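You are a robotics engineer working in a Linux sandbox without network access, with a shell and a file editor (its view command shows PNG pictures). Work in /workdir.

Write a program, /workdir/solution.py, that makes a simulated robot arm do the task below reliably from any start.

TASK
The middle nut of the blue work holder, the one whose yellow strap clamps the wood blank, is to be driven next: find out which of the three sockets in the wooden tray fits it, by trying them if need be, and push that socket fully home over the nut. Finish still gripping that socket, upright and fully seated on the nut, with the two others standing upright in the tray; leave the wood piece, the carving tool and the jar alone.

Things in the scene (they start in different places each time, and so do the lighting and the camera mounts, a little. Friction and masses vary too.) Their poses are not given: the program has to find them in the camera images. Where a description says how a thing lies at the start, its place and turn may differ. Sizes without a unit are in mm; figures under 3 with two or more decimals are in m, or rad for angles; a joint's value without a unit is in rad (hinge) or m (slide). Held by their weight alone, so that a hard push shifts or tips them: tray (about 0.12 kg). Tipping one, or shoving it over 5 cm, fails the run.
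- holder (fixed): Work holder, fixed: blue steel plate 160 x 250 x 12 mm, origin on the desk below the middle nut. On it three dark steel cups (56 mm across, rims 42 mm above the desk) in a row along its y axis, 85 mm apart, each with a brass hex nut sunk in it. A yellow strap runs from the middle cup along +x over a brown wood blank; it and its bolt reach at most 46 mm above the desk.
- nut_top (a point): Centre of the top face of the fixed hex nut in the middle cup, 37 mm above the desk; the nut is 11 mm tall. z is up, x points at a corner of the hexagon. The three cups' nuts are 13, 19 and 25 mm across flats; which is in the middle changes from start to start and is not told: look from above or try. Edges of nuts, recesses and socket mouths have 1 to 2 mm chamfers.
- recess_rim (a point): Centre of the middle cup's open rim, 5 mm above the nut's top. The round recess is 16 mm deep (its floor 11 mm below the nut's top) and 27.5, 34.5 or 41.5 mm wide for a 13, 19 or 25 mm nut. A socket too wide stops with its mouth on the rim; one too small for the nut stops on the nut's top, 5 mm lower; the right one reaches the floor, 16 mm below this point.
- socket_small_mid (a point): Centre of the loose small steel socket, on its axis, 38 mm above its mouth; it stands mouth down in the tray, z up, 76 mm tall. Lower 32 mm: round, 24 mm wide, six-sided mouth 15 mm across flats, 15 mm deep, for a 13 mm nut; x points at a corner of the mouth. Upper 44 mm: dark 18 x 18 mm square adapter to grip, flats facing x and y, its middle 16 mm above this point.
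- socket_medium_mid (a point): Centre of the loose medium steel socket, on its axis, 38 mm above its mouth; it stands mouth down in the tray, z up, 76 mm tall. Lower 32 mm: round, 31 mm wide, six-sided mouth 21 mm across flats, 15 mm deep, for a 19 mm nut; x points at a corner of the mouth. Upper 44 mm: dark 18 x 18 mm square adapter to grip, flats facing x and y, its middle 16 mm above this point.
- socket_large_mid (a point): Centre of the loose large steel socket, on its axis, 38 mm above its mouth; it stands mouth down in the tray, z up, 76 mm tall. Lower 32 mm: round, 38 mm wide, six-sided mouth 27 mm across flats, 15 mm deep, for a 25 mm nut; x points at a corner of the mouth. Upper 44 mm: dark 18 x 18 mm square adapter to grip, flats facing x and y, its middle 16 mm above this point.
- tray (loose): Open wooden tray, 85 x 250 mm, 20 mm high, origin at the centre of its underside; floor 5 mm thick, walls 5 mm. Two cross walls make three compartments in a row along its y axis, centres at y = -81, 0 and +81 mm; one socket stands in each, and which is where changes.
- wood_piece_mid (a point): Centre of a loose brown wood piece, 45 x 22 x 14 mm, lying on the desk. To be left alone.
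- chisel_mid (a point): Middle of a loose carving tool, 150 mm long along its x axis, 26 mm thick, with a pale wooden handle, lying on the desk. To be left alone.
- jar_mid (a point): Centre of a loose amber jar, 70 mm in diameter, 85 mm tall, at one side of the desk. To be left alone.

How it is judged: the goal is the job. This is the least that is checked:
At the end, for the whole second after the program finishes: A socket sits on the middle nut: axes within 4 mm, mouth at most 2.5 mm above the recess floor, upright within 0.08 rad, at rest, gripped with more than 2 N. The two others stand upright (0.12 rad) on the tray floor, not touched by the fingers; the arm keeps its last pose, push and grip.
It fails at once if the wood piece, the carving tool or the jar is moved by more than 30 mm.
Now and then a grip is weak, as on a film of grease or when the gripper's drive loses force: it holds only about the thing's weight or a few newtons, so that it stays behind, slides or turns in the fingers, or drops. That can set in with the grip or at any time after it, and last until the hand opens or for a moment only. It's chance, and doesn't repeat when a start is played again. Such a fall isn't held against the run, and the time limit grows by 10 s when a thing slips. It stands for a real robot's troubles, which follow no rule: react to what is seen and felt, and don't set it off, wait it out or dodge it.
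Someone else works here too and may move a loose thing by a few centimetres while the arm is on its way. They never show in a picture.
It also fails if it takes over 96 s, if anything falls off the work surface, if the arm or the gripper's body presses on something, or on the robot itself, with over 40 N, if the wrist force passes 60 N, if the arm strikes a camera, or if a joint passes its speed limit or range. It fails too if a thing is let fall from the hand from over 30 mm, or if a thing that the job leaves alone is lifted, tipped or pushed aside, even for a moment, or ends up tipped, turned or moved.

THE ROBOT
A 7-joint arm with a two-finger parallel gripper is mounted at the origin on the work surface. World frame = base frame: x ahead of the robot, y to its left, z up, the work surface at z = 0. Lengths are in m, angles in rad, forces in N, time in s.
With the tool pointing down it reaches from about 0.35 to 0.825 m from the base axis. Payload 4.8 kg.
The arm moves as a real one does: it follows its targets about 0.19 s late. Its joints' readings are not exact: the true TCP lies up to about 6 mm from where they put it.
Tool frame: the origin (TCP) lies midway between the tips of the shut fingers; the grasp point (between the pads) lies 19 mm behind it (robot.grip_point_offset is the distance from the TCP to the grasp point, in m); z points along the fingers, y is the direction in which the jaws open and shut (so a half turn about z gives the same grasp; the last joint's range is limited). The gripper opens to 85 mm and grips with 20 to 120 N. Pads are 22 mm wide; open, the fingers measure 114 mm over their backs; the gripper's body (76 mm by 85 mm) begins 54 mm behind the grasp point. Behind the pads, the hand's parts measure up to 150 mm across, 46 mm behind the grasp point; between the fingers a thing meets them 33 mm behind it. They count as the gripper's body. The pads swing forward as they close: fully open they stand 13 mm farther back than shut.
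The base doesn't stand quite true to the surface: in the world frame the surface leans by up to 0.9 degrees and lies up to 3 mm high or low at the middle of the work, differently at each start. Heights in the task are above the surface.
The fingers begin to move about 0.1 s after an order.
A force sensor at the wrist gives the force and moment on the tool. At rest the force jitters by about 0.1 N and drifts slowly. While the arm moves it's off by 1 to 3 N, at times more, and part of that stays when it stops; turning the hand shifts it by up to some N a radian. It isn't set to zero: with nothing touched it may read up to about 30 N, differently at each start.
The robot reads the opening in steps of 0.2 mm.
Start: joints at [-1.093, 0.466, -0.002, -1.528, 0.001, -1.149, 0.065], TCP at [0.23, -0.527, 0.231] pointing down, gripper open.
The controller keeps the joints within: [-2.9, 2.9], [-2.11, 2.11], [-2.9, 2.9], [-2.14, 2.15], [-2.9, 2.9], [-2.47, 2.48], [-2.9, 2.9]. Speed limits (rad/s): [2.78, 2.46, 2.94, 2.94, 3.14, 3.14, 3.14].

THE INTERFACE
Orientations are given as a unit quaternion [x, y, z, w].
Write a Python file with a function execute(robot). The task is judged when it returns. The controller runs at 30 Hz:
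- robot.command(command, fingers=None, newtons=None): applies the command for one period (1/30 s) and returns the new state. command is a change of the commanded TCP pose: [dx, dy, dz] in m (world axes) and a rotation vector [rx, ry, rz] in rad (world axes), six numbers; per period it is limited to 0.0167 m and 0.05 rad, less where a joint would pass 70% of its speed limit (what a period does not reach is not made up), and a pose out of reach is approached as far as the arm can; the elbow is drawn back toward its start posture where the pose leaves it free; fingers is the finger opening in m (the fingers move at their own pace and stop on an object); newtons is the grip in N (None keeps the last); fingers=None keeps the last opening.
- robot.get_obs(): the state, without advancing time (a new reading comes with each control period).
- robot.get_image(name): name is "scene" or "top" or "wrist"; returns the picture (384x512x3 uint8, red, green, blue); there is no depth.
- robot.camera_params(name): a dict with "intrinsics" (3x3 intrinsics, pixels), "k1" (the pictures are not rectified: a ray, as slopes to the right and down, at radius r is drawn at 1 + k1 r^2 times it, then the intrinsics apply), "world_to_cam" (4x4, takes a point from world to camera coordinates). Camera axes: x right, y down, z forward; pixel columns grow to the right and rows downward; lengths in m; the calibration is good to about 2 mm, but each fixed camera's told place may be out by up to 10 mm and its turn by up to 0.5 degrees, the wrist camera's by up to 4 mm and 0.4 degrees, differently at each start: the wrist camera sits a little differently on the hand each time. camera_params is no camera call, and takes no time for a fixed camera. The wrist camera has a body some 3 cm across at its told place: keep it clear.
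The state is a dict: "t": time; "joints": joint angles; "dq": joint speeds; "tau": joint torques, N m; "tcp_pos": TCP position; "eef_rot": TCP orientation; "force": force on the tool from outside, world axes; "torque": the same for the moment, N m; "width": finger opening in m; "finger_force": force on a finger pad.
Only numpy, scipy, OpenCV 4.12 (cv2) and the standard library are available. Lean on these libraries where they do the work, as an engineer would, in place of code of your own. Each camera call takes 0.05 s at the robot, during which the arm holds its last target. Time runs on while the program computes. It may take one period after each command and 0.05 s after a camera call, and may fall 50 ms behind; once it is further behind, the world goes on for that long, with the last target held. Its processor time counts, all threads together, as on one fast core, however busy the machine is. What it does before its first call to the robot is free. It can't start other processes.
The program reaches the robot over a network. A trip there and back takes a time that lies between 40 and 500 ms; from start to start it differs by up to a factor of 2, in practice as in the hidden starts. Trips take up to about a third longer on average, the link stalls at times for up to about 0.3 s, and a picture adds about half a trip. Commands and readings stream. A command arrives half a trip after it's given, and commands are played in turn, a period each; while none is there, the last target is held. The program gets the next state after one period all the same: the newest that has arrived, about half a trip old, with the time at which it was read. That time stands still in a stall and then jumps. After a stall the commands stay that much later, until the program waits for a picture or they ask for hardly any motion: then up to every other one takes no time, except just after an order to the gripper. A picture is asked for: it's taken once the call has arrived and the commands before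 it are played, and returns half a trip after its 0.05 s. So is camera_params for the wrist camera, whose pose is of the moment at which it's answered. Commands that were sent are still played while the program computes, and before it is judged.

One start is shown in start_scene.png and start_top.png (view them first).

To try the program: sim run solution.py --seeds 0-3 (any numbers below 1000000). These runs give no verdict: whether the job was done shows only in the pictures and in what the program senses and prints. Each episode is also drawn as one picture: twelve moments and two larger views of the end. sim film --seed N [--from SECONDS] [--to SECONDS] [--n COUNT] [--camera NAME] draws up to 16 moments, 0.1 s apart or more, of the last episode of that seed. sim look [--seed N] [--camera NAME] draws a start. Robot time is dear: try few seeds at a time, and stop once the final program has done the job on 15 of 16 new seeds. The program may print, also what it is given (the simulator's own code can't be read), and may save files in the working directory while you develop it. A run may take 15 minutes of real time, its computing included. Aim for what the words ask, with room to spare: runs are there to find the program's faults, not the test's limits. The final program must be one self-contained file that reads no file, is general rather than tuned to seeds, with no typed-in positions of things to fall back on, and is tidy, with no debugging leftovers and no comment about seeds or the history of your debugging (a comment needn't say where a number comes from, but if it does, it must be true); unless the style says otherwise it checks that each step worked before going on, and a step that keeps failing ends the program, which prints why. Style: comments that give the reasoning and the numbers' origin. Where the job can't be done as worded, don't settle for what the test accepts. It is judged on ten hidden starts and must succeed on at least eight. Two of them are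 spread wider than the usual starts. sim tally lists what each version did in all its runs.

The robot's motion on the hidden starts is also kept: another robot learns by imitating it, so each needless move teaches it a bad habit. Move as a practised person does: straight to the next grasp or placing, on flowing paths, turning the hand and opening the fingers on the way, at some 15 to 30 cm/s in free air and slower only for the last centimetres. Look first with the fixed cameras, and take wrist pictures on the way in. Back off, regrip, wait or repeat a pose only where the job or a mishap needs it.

View /workdir/start_scene.png

View /workdir/start_top.png

```bash
cd /workdir; ls -la; sim --help; sim run --help; sim look --help; sim film --help; nproc; python3 -c "import matplotlib; print(1)"
```

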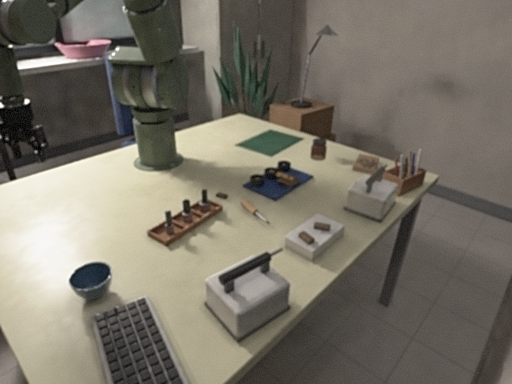

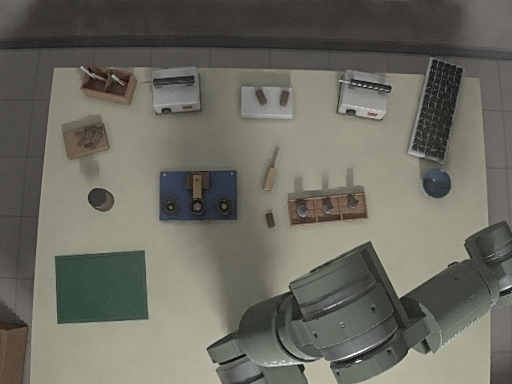

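```text
total 552
drwxr-xr-x  3 agent agent   4096 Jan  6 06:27 .
drwxr-xr-x 23 root  root    4096 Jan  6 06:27 ..
drwxr-xr-x  2 agent agent   4096 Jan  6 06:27 pics
-rw-r--r--  1 agent agent 278645 Jan  1  1970 start_scene.png
-rw-r--r--  1 agent agent 267432 Jan  1  1970 start_top.png
usage: sim [-h] {run,look,film,tally} ...

positional arguments:
  {run,look,film,tally}

options:
  -h, --help            show this help message and exit
usage: sim run [-h] [--seeds SEEDS] [--film] program

positional arguments:
  program

options:
  -h, --help     show this help message and exit
  --seeds SEEDS
  --film
usage: sim look [-h] [--seed SEED] [--camera CAMERA]

options:
  -h, --help       show this help message and exit
  --seed SEED
  --camera CAMERA
usage: sim film [-h] [--seed SEED] [--from START] [--to STOP] [--n N]
                [--camera CAMERA]

options:
  -h, --help       show this help message and exit
  --seed SEED
  --from START
  --to STOP
  --n N
  --camera CAMERA
4
Traceback (most recent call last):
  File "<string>", line 1, in <module>
    import matplotlib; print(1)
    ^^^^^^^^^^^^^^^^^
ModuleNotFoundError: No module named 'matplotlib'
```

```bash
cd /workdir; mkdir -p dev; cat > dev/p0.py <<'E'
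import numpy as np, cv2, pickle, time
def execute(robot):
    np.set_printoptions(precision=4,suppress=True)
    o=robot.get_obs(); print(o); print([a for a in dir(robot) if not a.startswith('_')], robot.grip_point_offset)
    d={'obs':o}
    for n in ['scene','top','wrist']:
        d[n]=(robot.get_image(n),robot.camera_params(n)); print(n,d[n][1],robot.get_obs()['t'])
    pickle.dump(d,open('/workdir/dev/s_%d.pkl'%(time.time()*1000),'wb'))
E
sim run dev/p0.py --seeds 0-1; ls dev pics; sim look --seed 2 --camera wrist; sim tally
```

```text
seed 0: ran (2.39 s)
  peaks (forces smoothed over 0.04 s; joint_speed as a share of its limit): {'wrist_N': 0.03, 'joint_speed': 0.0}
  printed:
    {'t': 0.0, 'joints': array([-1.0926,  0.4662, -0.0015, -1.5282,  0.0009, -1.1487,  0.0646]), 'dq': array([-0.0032, -0.0013, -0.0025, -0.0003,  0.0013,  0.0053,  0.0007]), 'tau': array([ -0.4193, -96.0766,  -4.6617,  38.3013,  -1.2433,   0.036 ,
             0.0043]), 'tcp_pos': array([ 0.23  , -0.5264,  0.2306]), 'eef_rot': array([ 0.8368, -0.5476, -0.0006, -0.0004]), 'force': array([  5.6918,  11.0744, -18.5583]), 'torque': array([ 0.3561, -0.0188,  0.096 ]), 'finger_force': 0.0, 'width': 0.085329}
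    ['IKError', 'camera_params', 'command', 'get_image', 'get_obs', 'grip_point_offset'] 0.0187
    scene {'intrinsics': array([[347.2968,   0.    , 256.3096],
           [  0.    , 347.2968, 186.9525],
           [  0.    ,   0.    ,   1.    ]]), 'k1': -0.057886324866038785, 'world_to_cam': array([[ 0.7368,  0.676 ,  0.0079, -0.4239],
           [ 0.3367, -0.3568, -0.8714, -0.1085],
           [-0.5863,  0.6447, -0.4905,  1.521 ],
           [ 0.    ,  0.    ,  0.    ,  1.    ]])} 0.2167
    top {'intrinsics': array([[522.4564,   0.    , 249.3039],
           [  0.    , 522.4564, 189.5353],
           [  0.    ,   0.    ,   1.    ]]), 'k1': -0.17157605402120413, 'world_to_cam': array([[-0.0101, -0.9999, -0.0081,  0.0379],
           [-0.9812,  0.0115, -0.1925,  0.545 ],
           [ 0.1926,  0.006 , -0.9813,  1.5845],
           [ 0.    ,  0.    ,  0.    ,  1.    ]])} 0.525
    wrist {'intrinsics': array([[320.8143,   0.    , 259.7446],
           [  0.    , 320.8143, 189.3574],
           [  0.    ,   0.    ,   1.    ]]), 'k1': -0.03826713495225213, 'world_to_cam': array([[-0.9164, -0.4003, -0.0001,  0.0173],
           [-0.3838,  0.8786,  0.2842,  0.5142],
           [-0.1137,  0.2604, -0.9588,  0.5416],
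           [ 0.    ,  0.    ,  0.    ,  1.    ]])} 1.0083
seed 1: ran (2.38 s)
  peaks (forces smoothed over 0.04 s; joint_speed as a share of its limit): {'wrist_N': 0.06, 'joint_speed': 0.0}
  printed:
    {'t': 0.0, 'joints': array([-1.0926,  0.4662, -0.0015, -1.5282,  0.0009, -1.1487,  0.0646]), 'dq': array([-0.0028, -0.0001,  0.0034,  0.0026,  0.0019,  0.0026,  0.0014]), 'tau': array([  0.7498, -73.4789,  -4.213 ,  38.2503,  -1.1917,   0.0291,
             0.0042]), 'tcp_pos': array([ 0.23  , -0.5265,  0.2306]), 'eef_rot': array([ 0.8368, -0.5476, -0.0006, -0.0004]), 'force': array([  1.6864, -10.4615,  -4.7829]), 'torque': array([ 0.0303, -0.0075,  0.0102]), 'finger_force': 0.0, 'width': 0.085329}
    ['IKError', 'camera_params', 'command', 'get_image', 'get_obs', 'grip_point_offset'] 0.0187
    scene {'intrinsics': array([[347.2968,   0.    , 256.3096],
           [  0.    , 347.2968, 186.9525],
           [  0.    ,   0.    ,   1.    ]]), 'k1': -0.057886324866038785, 'world_to_cam': array([[ 0.7441,  0.6681, -0.    , -0.4328],
           [ 0.309 , -0.3442, -0.8866, -0.1049],
           [-0.5923,  0.6597, -0.4626,  1.5161],
           [ 0.    ,  0.    ,  0.    ,  1.    ]])} 0.225
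    top {'intrinsics': array([[522.4564,   0.    , 249.3039],
           [  0.    , 522.4564, 189.5353],
           [  0.    ,   0.    ,   1.    ]]), 'k1': -0.17157605402120413, 'world_to_cam': array([[-0.0353, -0.9993, -0.0106,  0.0752],
           [-0.9818,  0.0366, -0.1861,  0.5346],
           [ 0.1864,  0.0038, -0.9825,  1.607 ],
           [ 0.    ,  0.    ,  0.    ,  1.    ]])} 0.5333
    wrist {'intrinsics': array([[320.8143,   0.    , 259.7446],
           [  0.    , 320.8143, 189.3574],
           [  0.    ,   0.    ,   1.    ]]), 'k1': -0.03826713495225213, 'world_to_cam': array([[-0.9164, -0.4003, -0.0001,  0.0173],
           [-0.3838,  0.8786,  0.2842,  0.5142],
           [-0.1137,  0.2604, -0.9588,  0.5416],
           [ 0.    ,  0.    ,  0.    ,  1.    ]])} 0.9917
2 run
dev:
p0.py
s_1799216866852.pkl
s_1799216867409.pkl

pics:
picture: /workdir/pics/look_1.png
version 1, dev/p0.py: 2 runs, on seeds 0-1; peak wrist force 0 N, highest fall 0 mm, largest shift of a thing to be left alone 0 mm
The program as it stands hasn't run.
```

```bash
cd /workdir; cat > dev/a.py <<'E'
import pickle,glob,numpy as np,cv2
from scipy.spatial.transform import Rotation as R
np.set_printoptions(precision=4,suppress=True)
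for f in sorted(glob.glob('dev/s_*.pkl')):
    d=pickle.load(open(f,'rb'));o=d['obs']
    T=np.eye(4);T[:3,:3]=R.from_quat(o['eef_rot']).as_matrix();T[:3,3]=o['tcp_pos']
    print(T);print(np.linalg.inv(T)@np.linalg.inv(d['wrist'][1]['world_to_cam']))
    for n in ['top','scene']: print(np.linalg.inv(d[n][1]['world_to_cam'])[:3,3])
E
python3 dev/a.py; for s in 2 3 4 5 6 7; do sim look --seed $s --camera top; done
```

View /workdir/pics/look_1.png

```text
[[ 0.4004 -0.9164 -0.0006  0.23  ]
 [-0.9164 -0.4004  0.0014 -0.5264]
 [-0.0016 -0.     -1.      0.2306]
 [ 0.      0.      0.      1.    ]]
[[-0.0001 -0.9592 -0.2827  0.0721]
 [ 1.     -0.     -0.0001 -0.0172]
 [ 0.     -0.2827  0.9592 -0.1427]
 [ 0.      0.      0.      1.    ]]
[0.2301 0.0222 1.66  ]
[ 1.2406 -0.7328  0.6549]
[[ 0.4004 -0.9164 -0.0006  0.23  ]
 [-0.9164 -0.4004  0.0014 -0.5265]
 [-0.0015 -0.     -1.      0.2306]
 [ 0.      0.      0.      1.    ]]
[[-0.0001 -0.9592 -0.2827  0.0721]
 [ 1.     -0.0001 -0.0001 -0.0172]
 [ 0.0001 -0.2827  0.9592 -0.1427]
 [ 0.      0.      0.      1.    ]]
[0.228  0.0495 1.6791]
[ 1.2525 -0.747   0.6083]
picture: /workdir/pics/look_2.png
picture: /workdir/pics/look_3.png
picture: /workdir/pics/look_4.png
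picture: /workdir/pics/look_5.png
picture: /workdir/pics/look_6.png
picture: /workdir/pics/look_7.png
```

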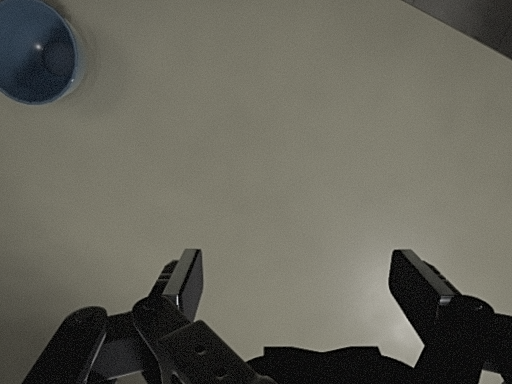

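```bash
cd /workdir; python3 -c "
import cv2,numpy as np
I=[cv2.imread(f'pics/look_{i}.png') for i in range(2,8)]
print(I[0].shape)
cv2.imwrite('dev/m.png',np.vstack([np.hstack(I[:3]),np.hstack(I[3:])]))"
```

View /workdir/dev/m.png

```text
(384, 512, 3)
```

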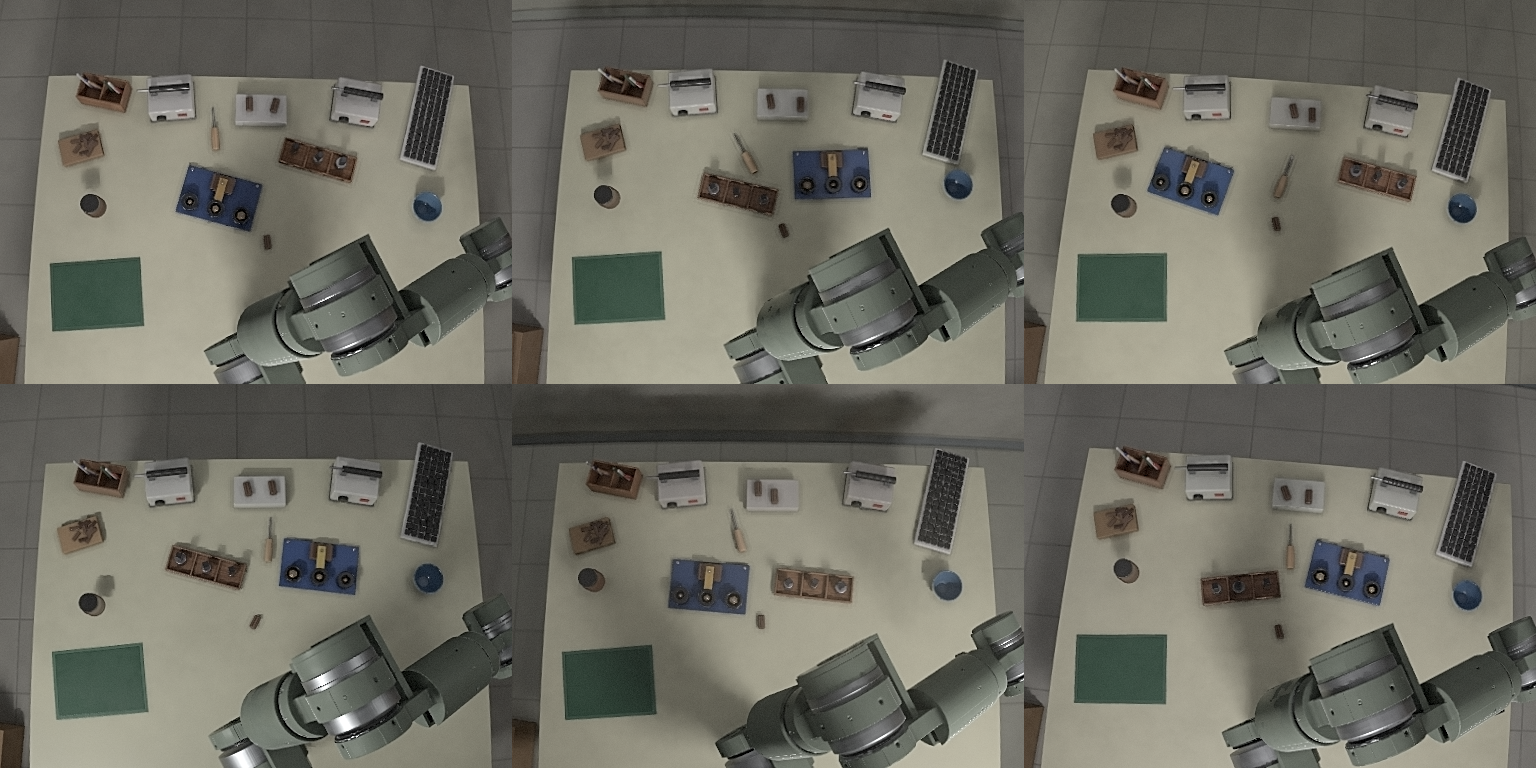

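```bash
cd /workdir; cat > dev/base.py <<'E'
import numpy as np, cv2, pickle, time
from scipy.spatial.transform import Rotation as R
DT=1/30
class View:
    def __init__(s,img,p,w2c=None):
        s.img=img; s.K=np.array(p['intrinsics']); s.k1=p['k1']; s.T=np.array(p['world_to_cam'] if w2c is None else w2c)
        s.eye=np.linalg.inv(s.T)[:3,3]
    def project(s,P):
        c=P@s.T[:3,:3].T+s.T[:3,3]; u=c[...,:2]/c[...,2:]
        u=u*(1+s.k1*(u*u).sum(-1,keepdims=True))
        return u*[s.K[0,0],s.K[1,1]]+s.K[:2,2]
    def plan(s,x0,x1,y0,y1,z,res):
        X,Y=np.meshgrid(np.arange(x0,x1,res),np.arange(y0,y1,res),indexing='ij')
        uv=s.project(np.dstack([X,Y,np.full_like(X,z)])).astype('f')
        return cv2.remap(s.img,uv[...,0],uv[...,1],cv2.INTER_LINEAR)
def coarse(v):
    res=.003
    im=v.plan(.25,.85,-.55,.55,.015,res).astype('f')+4
    r,g,b=im.transpose(2,0,1)
    out=[]
    for m,size in (((b>1.2*r)&(b>1.12*g),(.16,.25)),((r>1.22*g)&(r>1.35*b),(.085,.25))):
        m=m.astype('f');best=(-9,)
        u,w=np.meshgrid(*[np.arange(-52,53)*res]*2,indexing='ij')
        for a in np.arange(-.8,.8,.04):
            x=abs(u*np.cos(a)+w*np.sin(a));y=abs(-u*np.sin(a)+w*np.cos(a))
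            d=np.maximum(x-size[0]/2,y-size[1]/2)
            k=((d<0)*1./(d<0).sum()-((d>0)&(d<.015))*.5/((d>0)&(d<.015)).sum()).astype('f')
            sc=cv2.filter2D(m,-1,k,borderType=0);i,j=np.unravel_index(sc.argmax(),sc.shape)
            if sc[i,j]>best[0]:best=(sc[i,j],.25+i*res,-.55+j*res,a)
        out.append(np.array(best))
    return out
def down(yaw): return R.from_euler('z',yaw)*R.from_euler('x',np.pi)
def pose(o):
    T=np.eye(4);T[:3,:3]=R.from_quat(o['eef_rot']).as_matrix();T[:3,3]=o['tcp_pos'];return T
class Arm:
    def __init__(s,robot):
        s.r=robot;s.o=robot.get_obs();s.p=np.array(s.o['tcp_pos']);s.R=R.from_quat(s.o['eef_rot']);s.log=[]
        s.wp=robot.camera_params('wrist');s.he=s.wp['world_to_cam']@pose(s.o)
    def step(s,p,Rr,f=None,n=None):
        s.o=s.r.command(np.r_[p-s.p,(Rr*s.R.inv()).as_rotvec()],f,n);s.p=np.array(p);s.R=Rr
        s.log.append((s.p,s.R.as_quat(),s.o))
    def move(s,p,Rr,f=None,v=.25):
        p0,R0=s.p,s.R;rv=(Rr*R0.inv()).as_rotvec();p=np.array(p)
        n=int(max(np.linalg.norm(p-p0)/v*1.6,np.linalg.norm(rv)/.9*1.6,.4)/DT)
        for i in range(1,n+1):
            u=(1-np.cos(np.pi*i/n))/2;s.step(p0+u*(p-p0),R.from_rotvec(rv*u)*R0,f)
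    def wait(s,n,f=None,N=None):
        for i in range(n):s.step(s.p,s.R,f,N)
    def look(s):
        im=s.r.get_image('wrist');s.o=s.r.get_obs()
        return (im,s.wp,s.he@np.linalg.inv(pose(s.o)),s.o)
E
cat dev/base.py > dev/p1.py; cat >> dev/p1.py <<'E'
def execute(robot):
    np.set_printoptions(precision=4,suppress=True)
    d={n:(robot.get_image(n),robot.camera_params(n)) for n in ['top','scene']}
    a=Arm(robot);d['he']=a.he;d['w']=[a.look()]
    h,t=coarse(View(*d['top']));print(h,t,robot.get_obs()['t']);d['h']=h;d['t']=t
    for c in sorted([h,t],key=lambda c:c[2]):
        for dx,dy,z in ((-.02,0,.2),(-.02,0,.13),(-.06,.05,.13)):
            a.move([c[1]+dx,c[2]+dy,z],down(c[3]),.05);a.wait(10);d['w'].append(a.look());print(a.o['t'],a.p-a.o['tcp_pos'],(a.R*R.from_quat(a.o['eef_rot']).inv()).as_rotvec(),a.o['force'],a.o['joints'])
    d['log']=a.log
    pickle.dump(d,open('/workdir/dev/e_%.3f.pkl'%h[2],'wb'))
E
sim run dev/p1.py --seeds 2-4; ls dev
```

```text
seed 2: ran (14.15 s, 0.62 s of it while the program computed)
  peaks (forces smoothed over 0.04 s; joint_speed as a share of its limit): {'wrist_N': 1.44, 'joint_speed': 0.17}
  printed:
    [ 0.6674  0.532   0.134  -0.24  ] [ 0.7708  0.664  -0.187  -0.28  ] 1.7333
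    5.8167 [-0.0002  0.0015 -0.0015] [ 0.0033  0.0019 -0.0008] [ -0.36    -3.8887 -15.8886] [-0.3595  0.6327  0.2202 -1.3179 -0.142  -1.2035  0.1493]
    6.9333 [-0.0004  0.0005  0.    ] [-0.      0.      0.0003] [ -0.2872  -4.0202 -15.7105] [-0.3302  0.7111  0.1701 -1.3733 -0.1264 -1.0677  0.1408]
    8.0083 [-0.0015  0.0017 -0.0027] [0.0013 0.005  0.0013] [ -0.3645  -3.9225 -15.5464] [-0.2377  0.6236  0.1104 -1.5309 -0.0779 -0.9861  0.1762]
    10.5583 [0.0023 0.002  0.0001] [ 0.0016 -0.0016  0.0024] [ -0.4279  -3.9856 -16.1111] [ 0.2907  0.3931  0.0455 -1.724  -0.0215 -1.0269  0.5863]
    11.675 [-0.0006  0.0003 -0.0004] [0.0008 0.0002 0.0003] [ -0.6596  -4.0884 -15.9361] [ 0.3154  0.4939  0.0149 -1.7773 -0.0103 -0.8705  0.5755]
    12.7417 [-0.0016  0.0013 -0.0027] [-0.0012  0.005   0.0015] [ -0.3466  -3.9655 -15.7982] [ 0.4497  0.4566 -0.0089 -1.8362  0.0038 -0.8437  0.6808]
seed 3: ran (13.25 s, 0.75 s of it while the program computed)
  peaks (forces smoothed over 0.04 s; joint_speed as a share of its limit): {'wrist_N': 1.44, 'joint_speed': 0.21}
  printed:
    [ 0.6333  0.589  -0.175   0.04  ] [ 0.6861  0.517   0.131  -0.2   ] 1.6667
    5.3833 [-0.0001  0.0015 -0.0013] [ 0.0026  0.0017 -0.0007] [ 5.0489 -0.1519  0.2022] [-0.3771  0.4847  0.2014 -1.5694 -0.1075 -1.096  -0.19  ]
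    6.45 [-0.0003  0.0005 -0.0003] [-0.0004 -0.      0.0002] [ 4.7742 -0.1584  0.3705] [-0.3324  0.578   0.1389 -1.619  -0.0926 -0.9512 -0.2017]
    7.4833 [-0.0017  0.0017 -0.0027] [0.0009 0.0055 0.0023] [ 4.8769 -0.1852  0.1395] [-0.2217  0.4989  0.076  -1.7552 -0.0471 -0.8836 -0.163 ]
    9.8083 [-0.0002  0.0013 -0.0014] [-0.0001  0.0029  0.0012] [ 4.8405 -0.2228  0.1313] [ 0.3219  0.3738  0.009  -1.7517 -0.0049 -1.0132  0.5341]
    10.85 [-0.0007  0.0003 -0.0006] [0.0008 0.0002 0.0006] [ 5.1488 -0.1311  0.1091] [ 0.3407  0.4759 -0.0137 -1.8112  0.0073 -0.8547  0.5245]
    11.875 [-0.0016  0.0012 -0.0026] [-0.0014  0.005   0.0014] [ 4.9628 -0.228   0.1007] [ 0.4767  0.4384 -0.0337 -1.8701  0.0182 -0.8283  0.6354]
seed 4: ran (14.53 s, 0.66 s of it while the program computed)
  peaks (forces smoothed over 0.04 s; joint_speed as a share of its limit): {'wrist_N': 1.45, 'joint_speed': 0.18}
  printed:
    [ 0.6435  0.559   0.326  -0.24  ] [ 0.6999  0.607  -0.286  -0.24  ] 1.4583
    4.975 [ 0.0002  0.0014 -0.0007] [ 0.0029  0.0003 -0.001 ] [-12.4066  -1.205   -4.0466] [-0.5299  0.5984  0.2133 -1.3799 -0.1324 -1.1758 -0.0628]
    5.9917 [-0.0004  0.0006 -0.0001] [-0.0004  0.      0.0003] [-12.4066  -1.3263  -3.7854] [-0.4978  0.6791  0.1614 -1.4335 -0.1169 -1.0385 -0.072 ]
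    6.9667 [-0.0019  0.0019 -0.0032] [0.0022 0.0059 0.0009] [-11.958   -1.3959  -3.8816] [-0.413   0.5841  0.0972 -1.6018 -0.0659 -0.9525 -0.0529]
    11.1667 [-0.0008  0.0009 -0.0011] [ 0.0025  0.0036 -0.0013] [-12.4284  -1.5022  -3.6737] [ 0.5314  0.5719  0.1125 -1.4272 -0.0714 -1.1449  0.8943]
    12.1833 [-0.0003  0.0004  0.0002] [ 0.0017 -0.0004  0.0002] [-12.1974  -1.3316  -3.845 ] [ 0.5493  0.6537  0.0838 -1.4866 -0.0616 -1.0052  0.8892]
    13.1667 [-0.001   0.0017 -0.0016] [0.     0.0025 0.0013] [-12.4408  -1.2124  -3.8986] [ 0.6563  0.6422  0.0726 -1.5035 -0.0537 -0.996   0.9849]
seed 2 drawn, picture: /workdir/pics/film_5_2.png
seed 3 drawn, picture: /workdir/pics/film_5_3.png
seed 4 drawn, picture: /workdir/pics/film_5_4.png
3 run
a.py
base.py
e_-0.175.pkl
e_0.134.pkl
e_0.326.pkl
m.png
p0.py
p1.py
s_1799216866852.pkl
s_1799216867409.pkl
```

```bash
cd /workdir; cat > dev/a.py <<'E'
import pickle,glob,numpy as np,cv2
I=[];T=[]
for f in sorted(glob.glob('dev/e_*.pkl')):
    d=pickle.load(open(f,'rb'))
    w=[x[0] for x in d['w'][1:]]
    if d['h'][2]>d['t'][2]: w=w[3:]+w[:3]
    I.append(np.hstack([w[1],w[3],w[4]]))
    L=d['log']
cv2.imwrite('dev/m.png',np.vstack(I)[...,::-1])
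for p,q,o in L[-45:]: print(round(o['t'],3),((p-o['tcp_pos'])*1000).round(1),o['force'].round(2))
print(((L[-1][0]-d['w'][-1][3]['tcp_pos'])*1000).round(1),d['w'][-1][3]['t'])
E
python3 dev/a.py
```

View /workdir/dev/m.png

```text
11.208 [-1.1  1.3 -2.2] [-12.42  -1.34  -3.88]
11.233 [-1.1  1.4 -5.2] [-12.36  -1.33  -3.72]
11.267 [-1.2  1.5 -9.9] [-12.3   -1.23  -3.79]
11.3 [ -1.2   1.5 -16.2] [-12.62  -1.23  -3.89]
11.333 [ -1.2   1.4 -23.7] [-12.34  -1.42  -3.87]
11.375 [ -0.9   1.1 -31.7] [-12.83  -0.94  -3.81]
11.4 [ -0.7   1.  -40.1] [-12.5   -0.89  -3.91]
11.442 [ -0.4   0.8 -48. ] [-12.56  -0.91  -3.65]
11.467 [ -0.3   1.  -55.1] [-12.34  -1.2   -3.46]
11.5 [ -0.7   0.7 -60.7] [-12.7   -1.89  -3.78]
11.542 [ -3.   -0.9 -63.7] [-12.64  -0.63  -3.34]
11.575 [ -5.   -2.2 -63.9] [-11.94  -1.03  -3.2 ]
11.608 [ -6.1  -2.8 -60.6] [-12.13  -0.73  -2.65]
11.633 [ -6.3  -3.  -56.4] [-11.9   -1.46  -3.52]
11.667 [ -6.1  -2.8 -49.9] [-11.48  -0.81  -3.47]
11.7 [ -5.6  -2.4 -42.6] [-12.18  -0.83  -4.37]
11.733 [ -4.8  -2.  -35.1] [-12.33  -0.46  -4.39]
11.767 [ -3.9  -1.4 -27.6] [-12.08  -1.31  -4.81]
11.8 [ -3.   -0.9 -20.8] [-11.77  -1.4   -4.64]
11.833 [ -2.1  -0.4 -14.7] [-12.99  -1.52  -4.84]
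11.875 [-1.1  0.1 -8.5] [-13.32  -1.8   -4.21]
11.9 [-0.6  0.4 -5.6] [-12.98  -1.86  -4.47]
11.942 [ 0.   0.6 -2.3] [-12.46  -1.61  -4.23]
12.217 [-1.   1.2  0.2] [-12.28  -1.04  -3.96]
12.258 [-3.   3.7  0.1] [-12.19  -0.82  -3.9 ]
12.292 [-6.1  7.7 -0.1] [-12.29  -1.24  -4.26]
12.317 [-10.3  12.9  -0.2] [-12.53  -1.03  -3.77]
12.358 [-15.1  18.9  -0.4] [-12.24  -1.3   -3.68]
12.392 [-20.3  25.3  -0.6] [-12.3   -1.36  -3.69]
12.417 [-25.4  31.7  -0.8] [-12.35  -1.47  -3.77]
12.458 [-29.8  37.2  -0.9] [-11.86  -1.78  -3.89]
12.492 [-33.2  41.3  -1. ] [-12.02  -2.42  -4.08]
12.517 [-35.4  44.1  -1. ] [-11.68  -2.34  -3.88]
12.558 [-34.9  43.4  -0.9] [-11.81  -2.33  -4.12]
12.592 [-32.6  40.7  -0.8] [-11.5   -1.48  -4.05]
12.617 [-30.   37.5  -0.7] [-11.74  -1.72  -3.78]
12.658 [-24.9  31.2  -0.5] [-11.78  -1.44  -3.85]
12.683 [-21.5  27.   -0.5] [-11.04  -1.04  -4.15]
12.717 [-17.   21.4  -0.5] [-12.9   -0.58  -3.97]
12.75 [-12.6  15.9  -0.6] [-13.81  -0.54  -3.52]
12.792 [-8.  10.  -0.8] [-12.52  -0.45  -3.69]
12.825 [-5.1  6.2 -1. ] [-12.92  -0.2   -4.  ]
12.85 [-3.4  3.9 -1.1] [-13.29  -0.28  -3.91]
12.883 [-1.8  1.9 -1.3] [-12.7   -0.29  -3.87]
12.917 [-1.   0.8 -1.4] [-12.95  -0.85  -3.65]
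[-1.   1.7 -1.6] 13.1667
```

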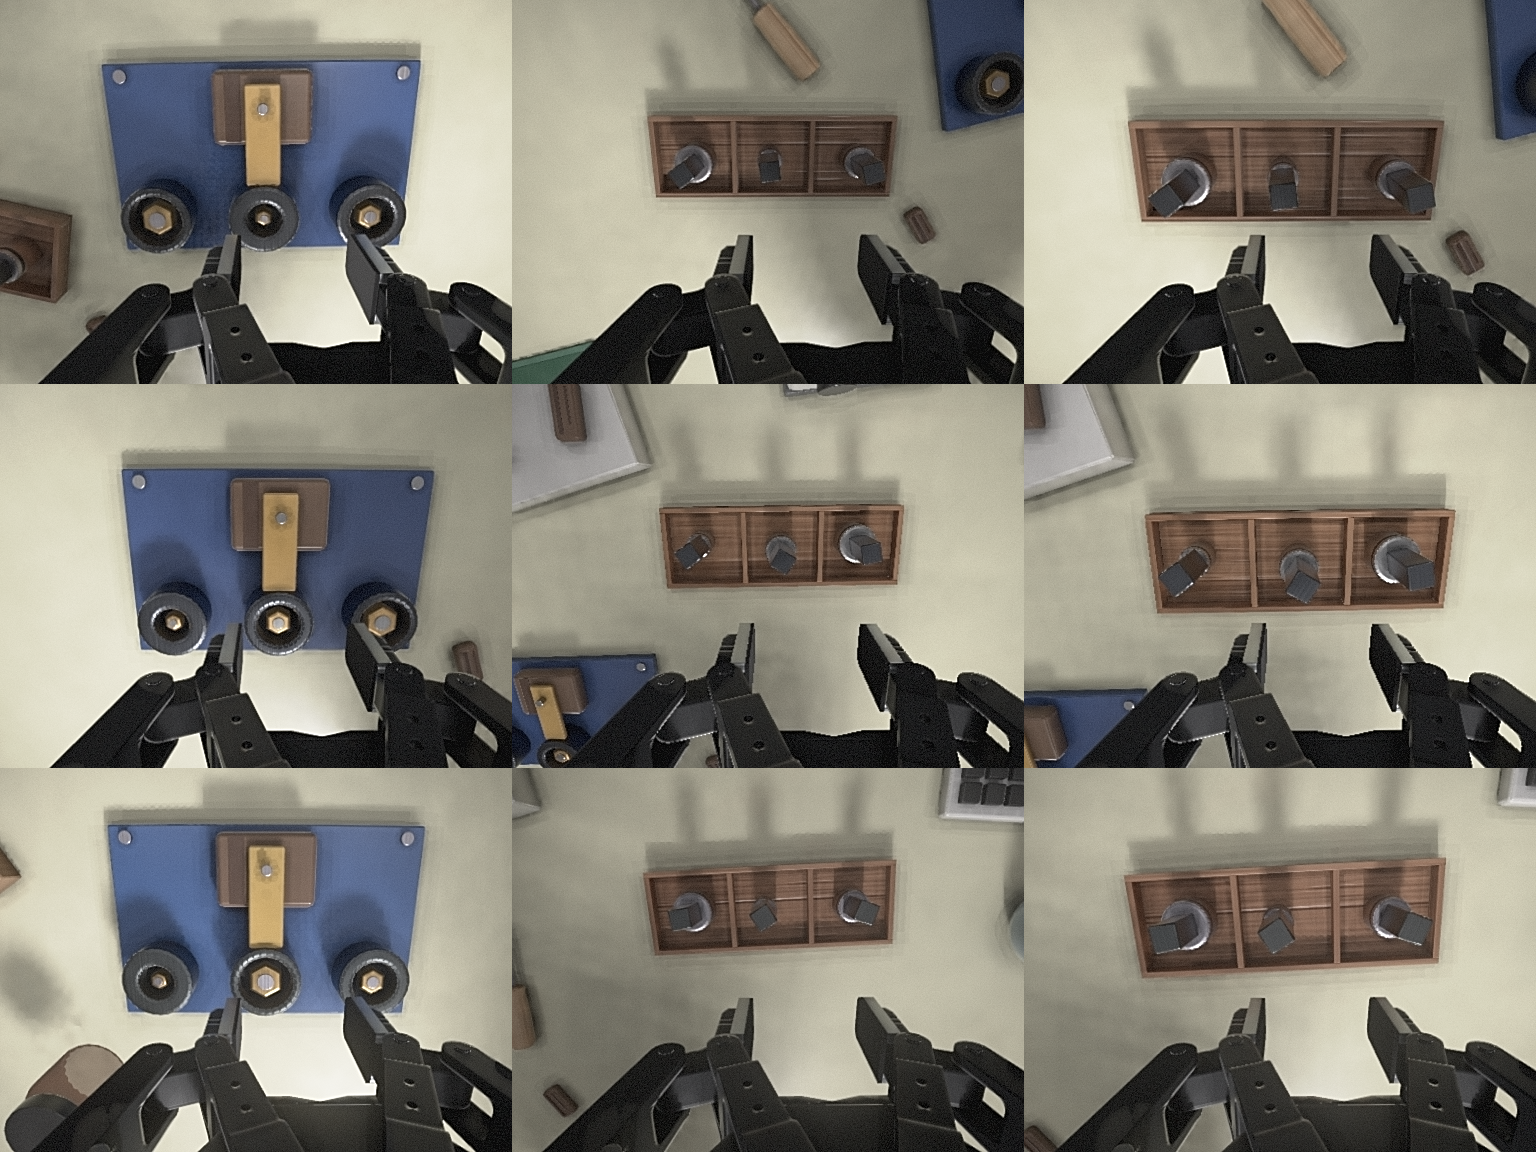

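```bash
cd /workdir; cat > dev/a.py <<'E'
import pickle,glob,numpy as np,cv2
from base import *
I=[];T=[]
def crop(v,c,z,hx,hy,res):
    X,Y=np.meshgrid(np.arange(hx,-hx,-res),np.arange(hy,-hy,-res),indexing='ij');a=c[3]
    uv=v.project(np.dstack([c[1]+X*np.cos(a)-Y*np.sin(a),c[2]+X*np.sin(a)+Y*np.cos(a),X*0+z])).astype('f')
    return cv2.remap(v.img,uv[...,0],uv[...,1],cv2.INTER_CUBIC)
for f in sorted(glob.glob('dev/e_*.pkl')):
    d=pickle.load(open(f,'rb'))
    w=[View(*x[:3]) for x in d['w'][1:]]
    if d['h'][2]>d['t'][2]: w=w[3:]+w[:3]
    h=d['h'].copy();h[1]-=.045*np.cos(h[3]);h[2]-=.045*np.sin(h[3])
    I+=[crop(w[4],d['t'],.04,.045,.135,.00018),crop(w[1],h,.04,.045,.135,.00018)]
    T.append(np.hstack([crop(View(*d[n]),c,.04,.07,.135,.0007) for n in('top','scene') for c in (h,d['t'])]))
cv2.imwrite('dev/m.png',np.vstack(I[::2])[...,::-1]);cv2.imwrite('dev/m2.png',np.vstack(I[1::2])[...,::-1]);cv2.imwrite('dev/m3.png',np.vstack(T)[...,::-1])
E
python3 dev/a.py
```

View /workdir/dev/m.png

View /workdir/dev/m2.png

View /workdir/dev/m3.png

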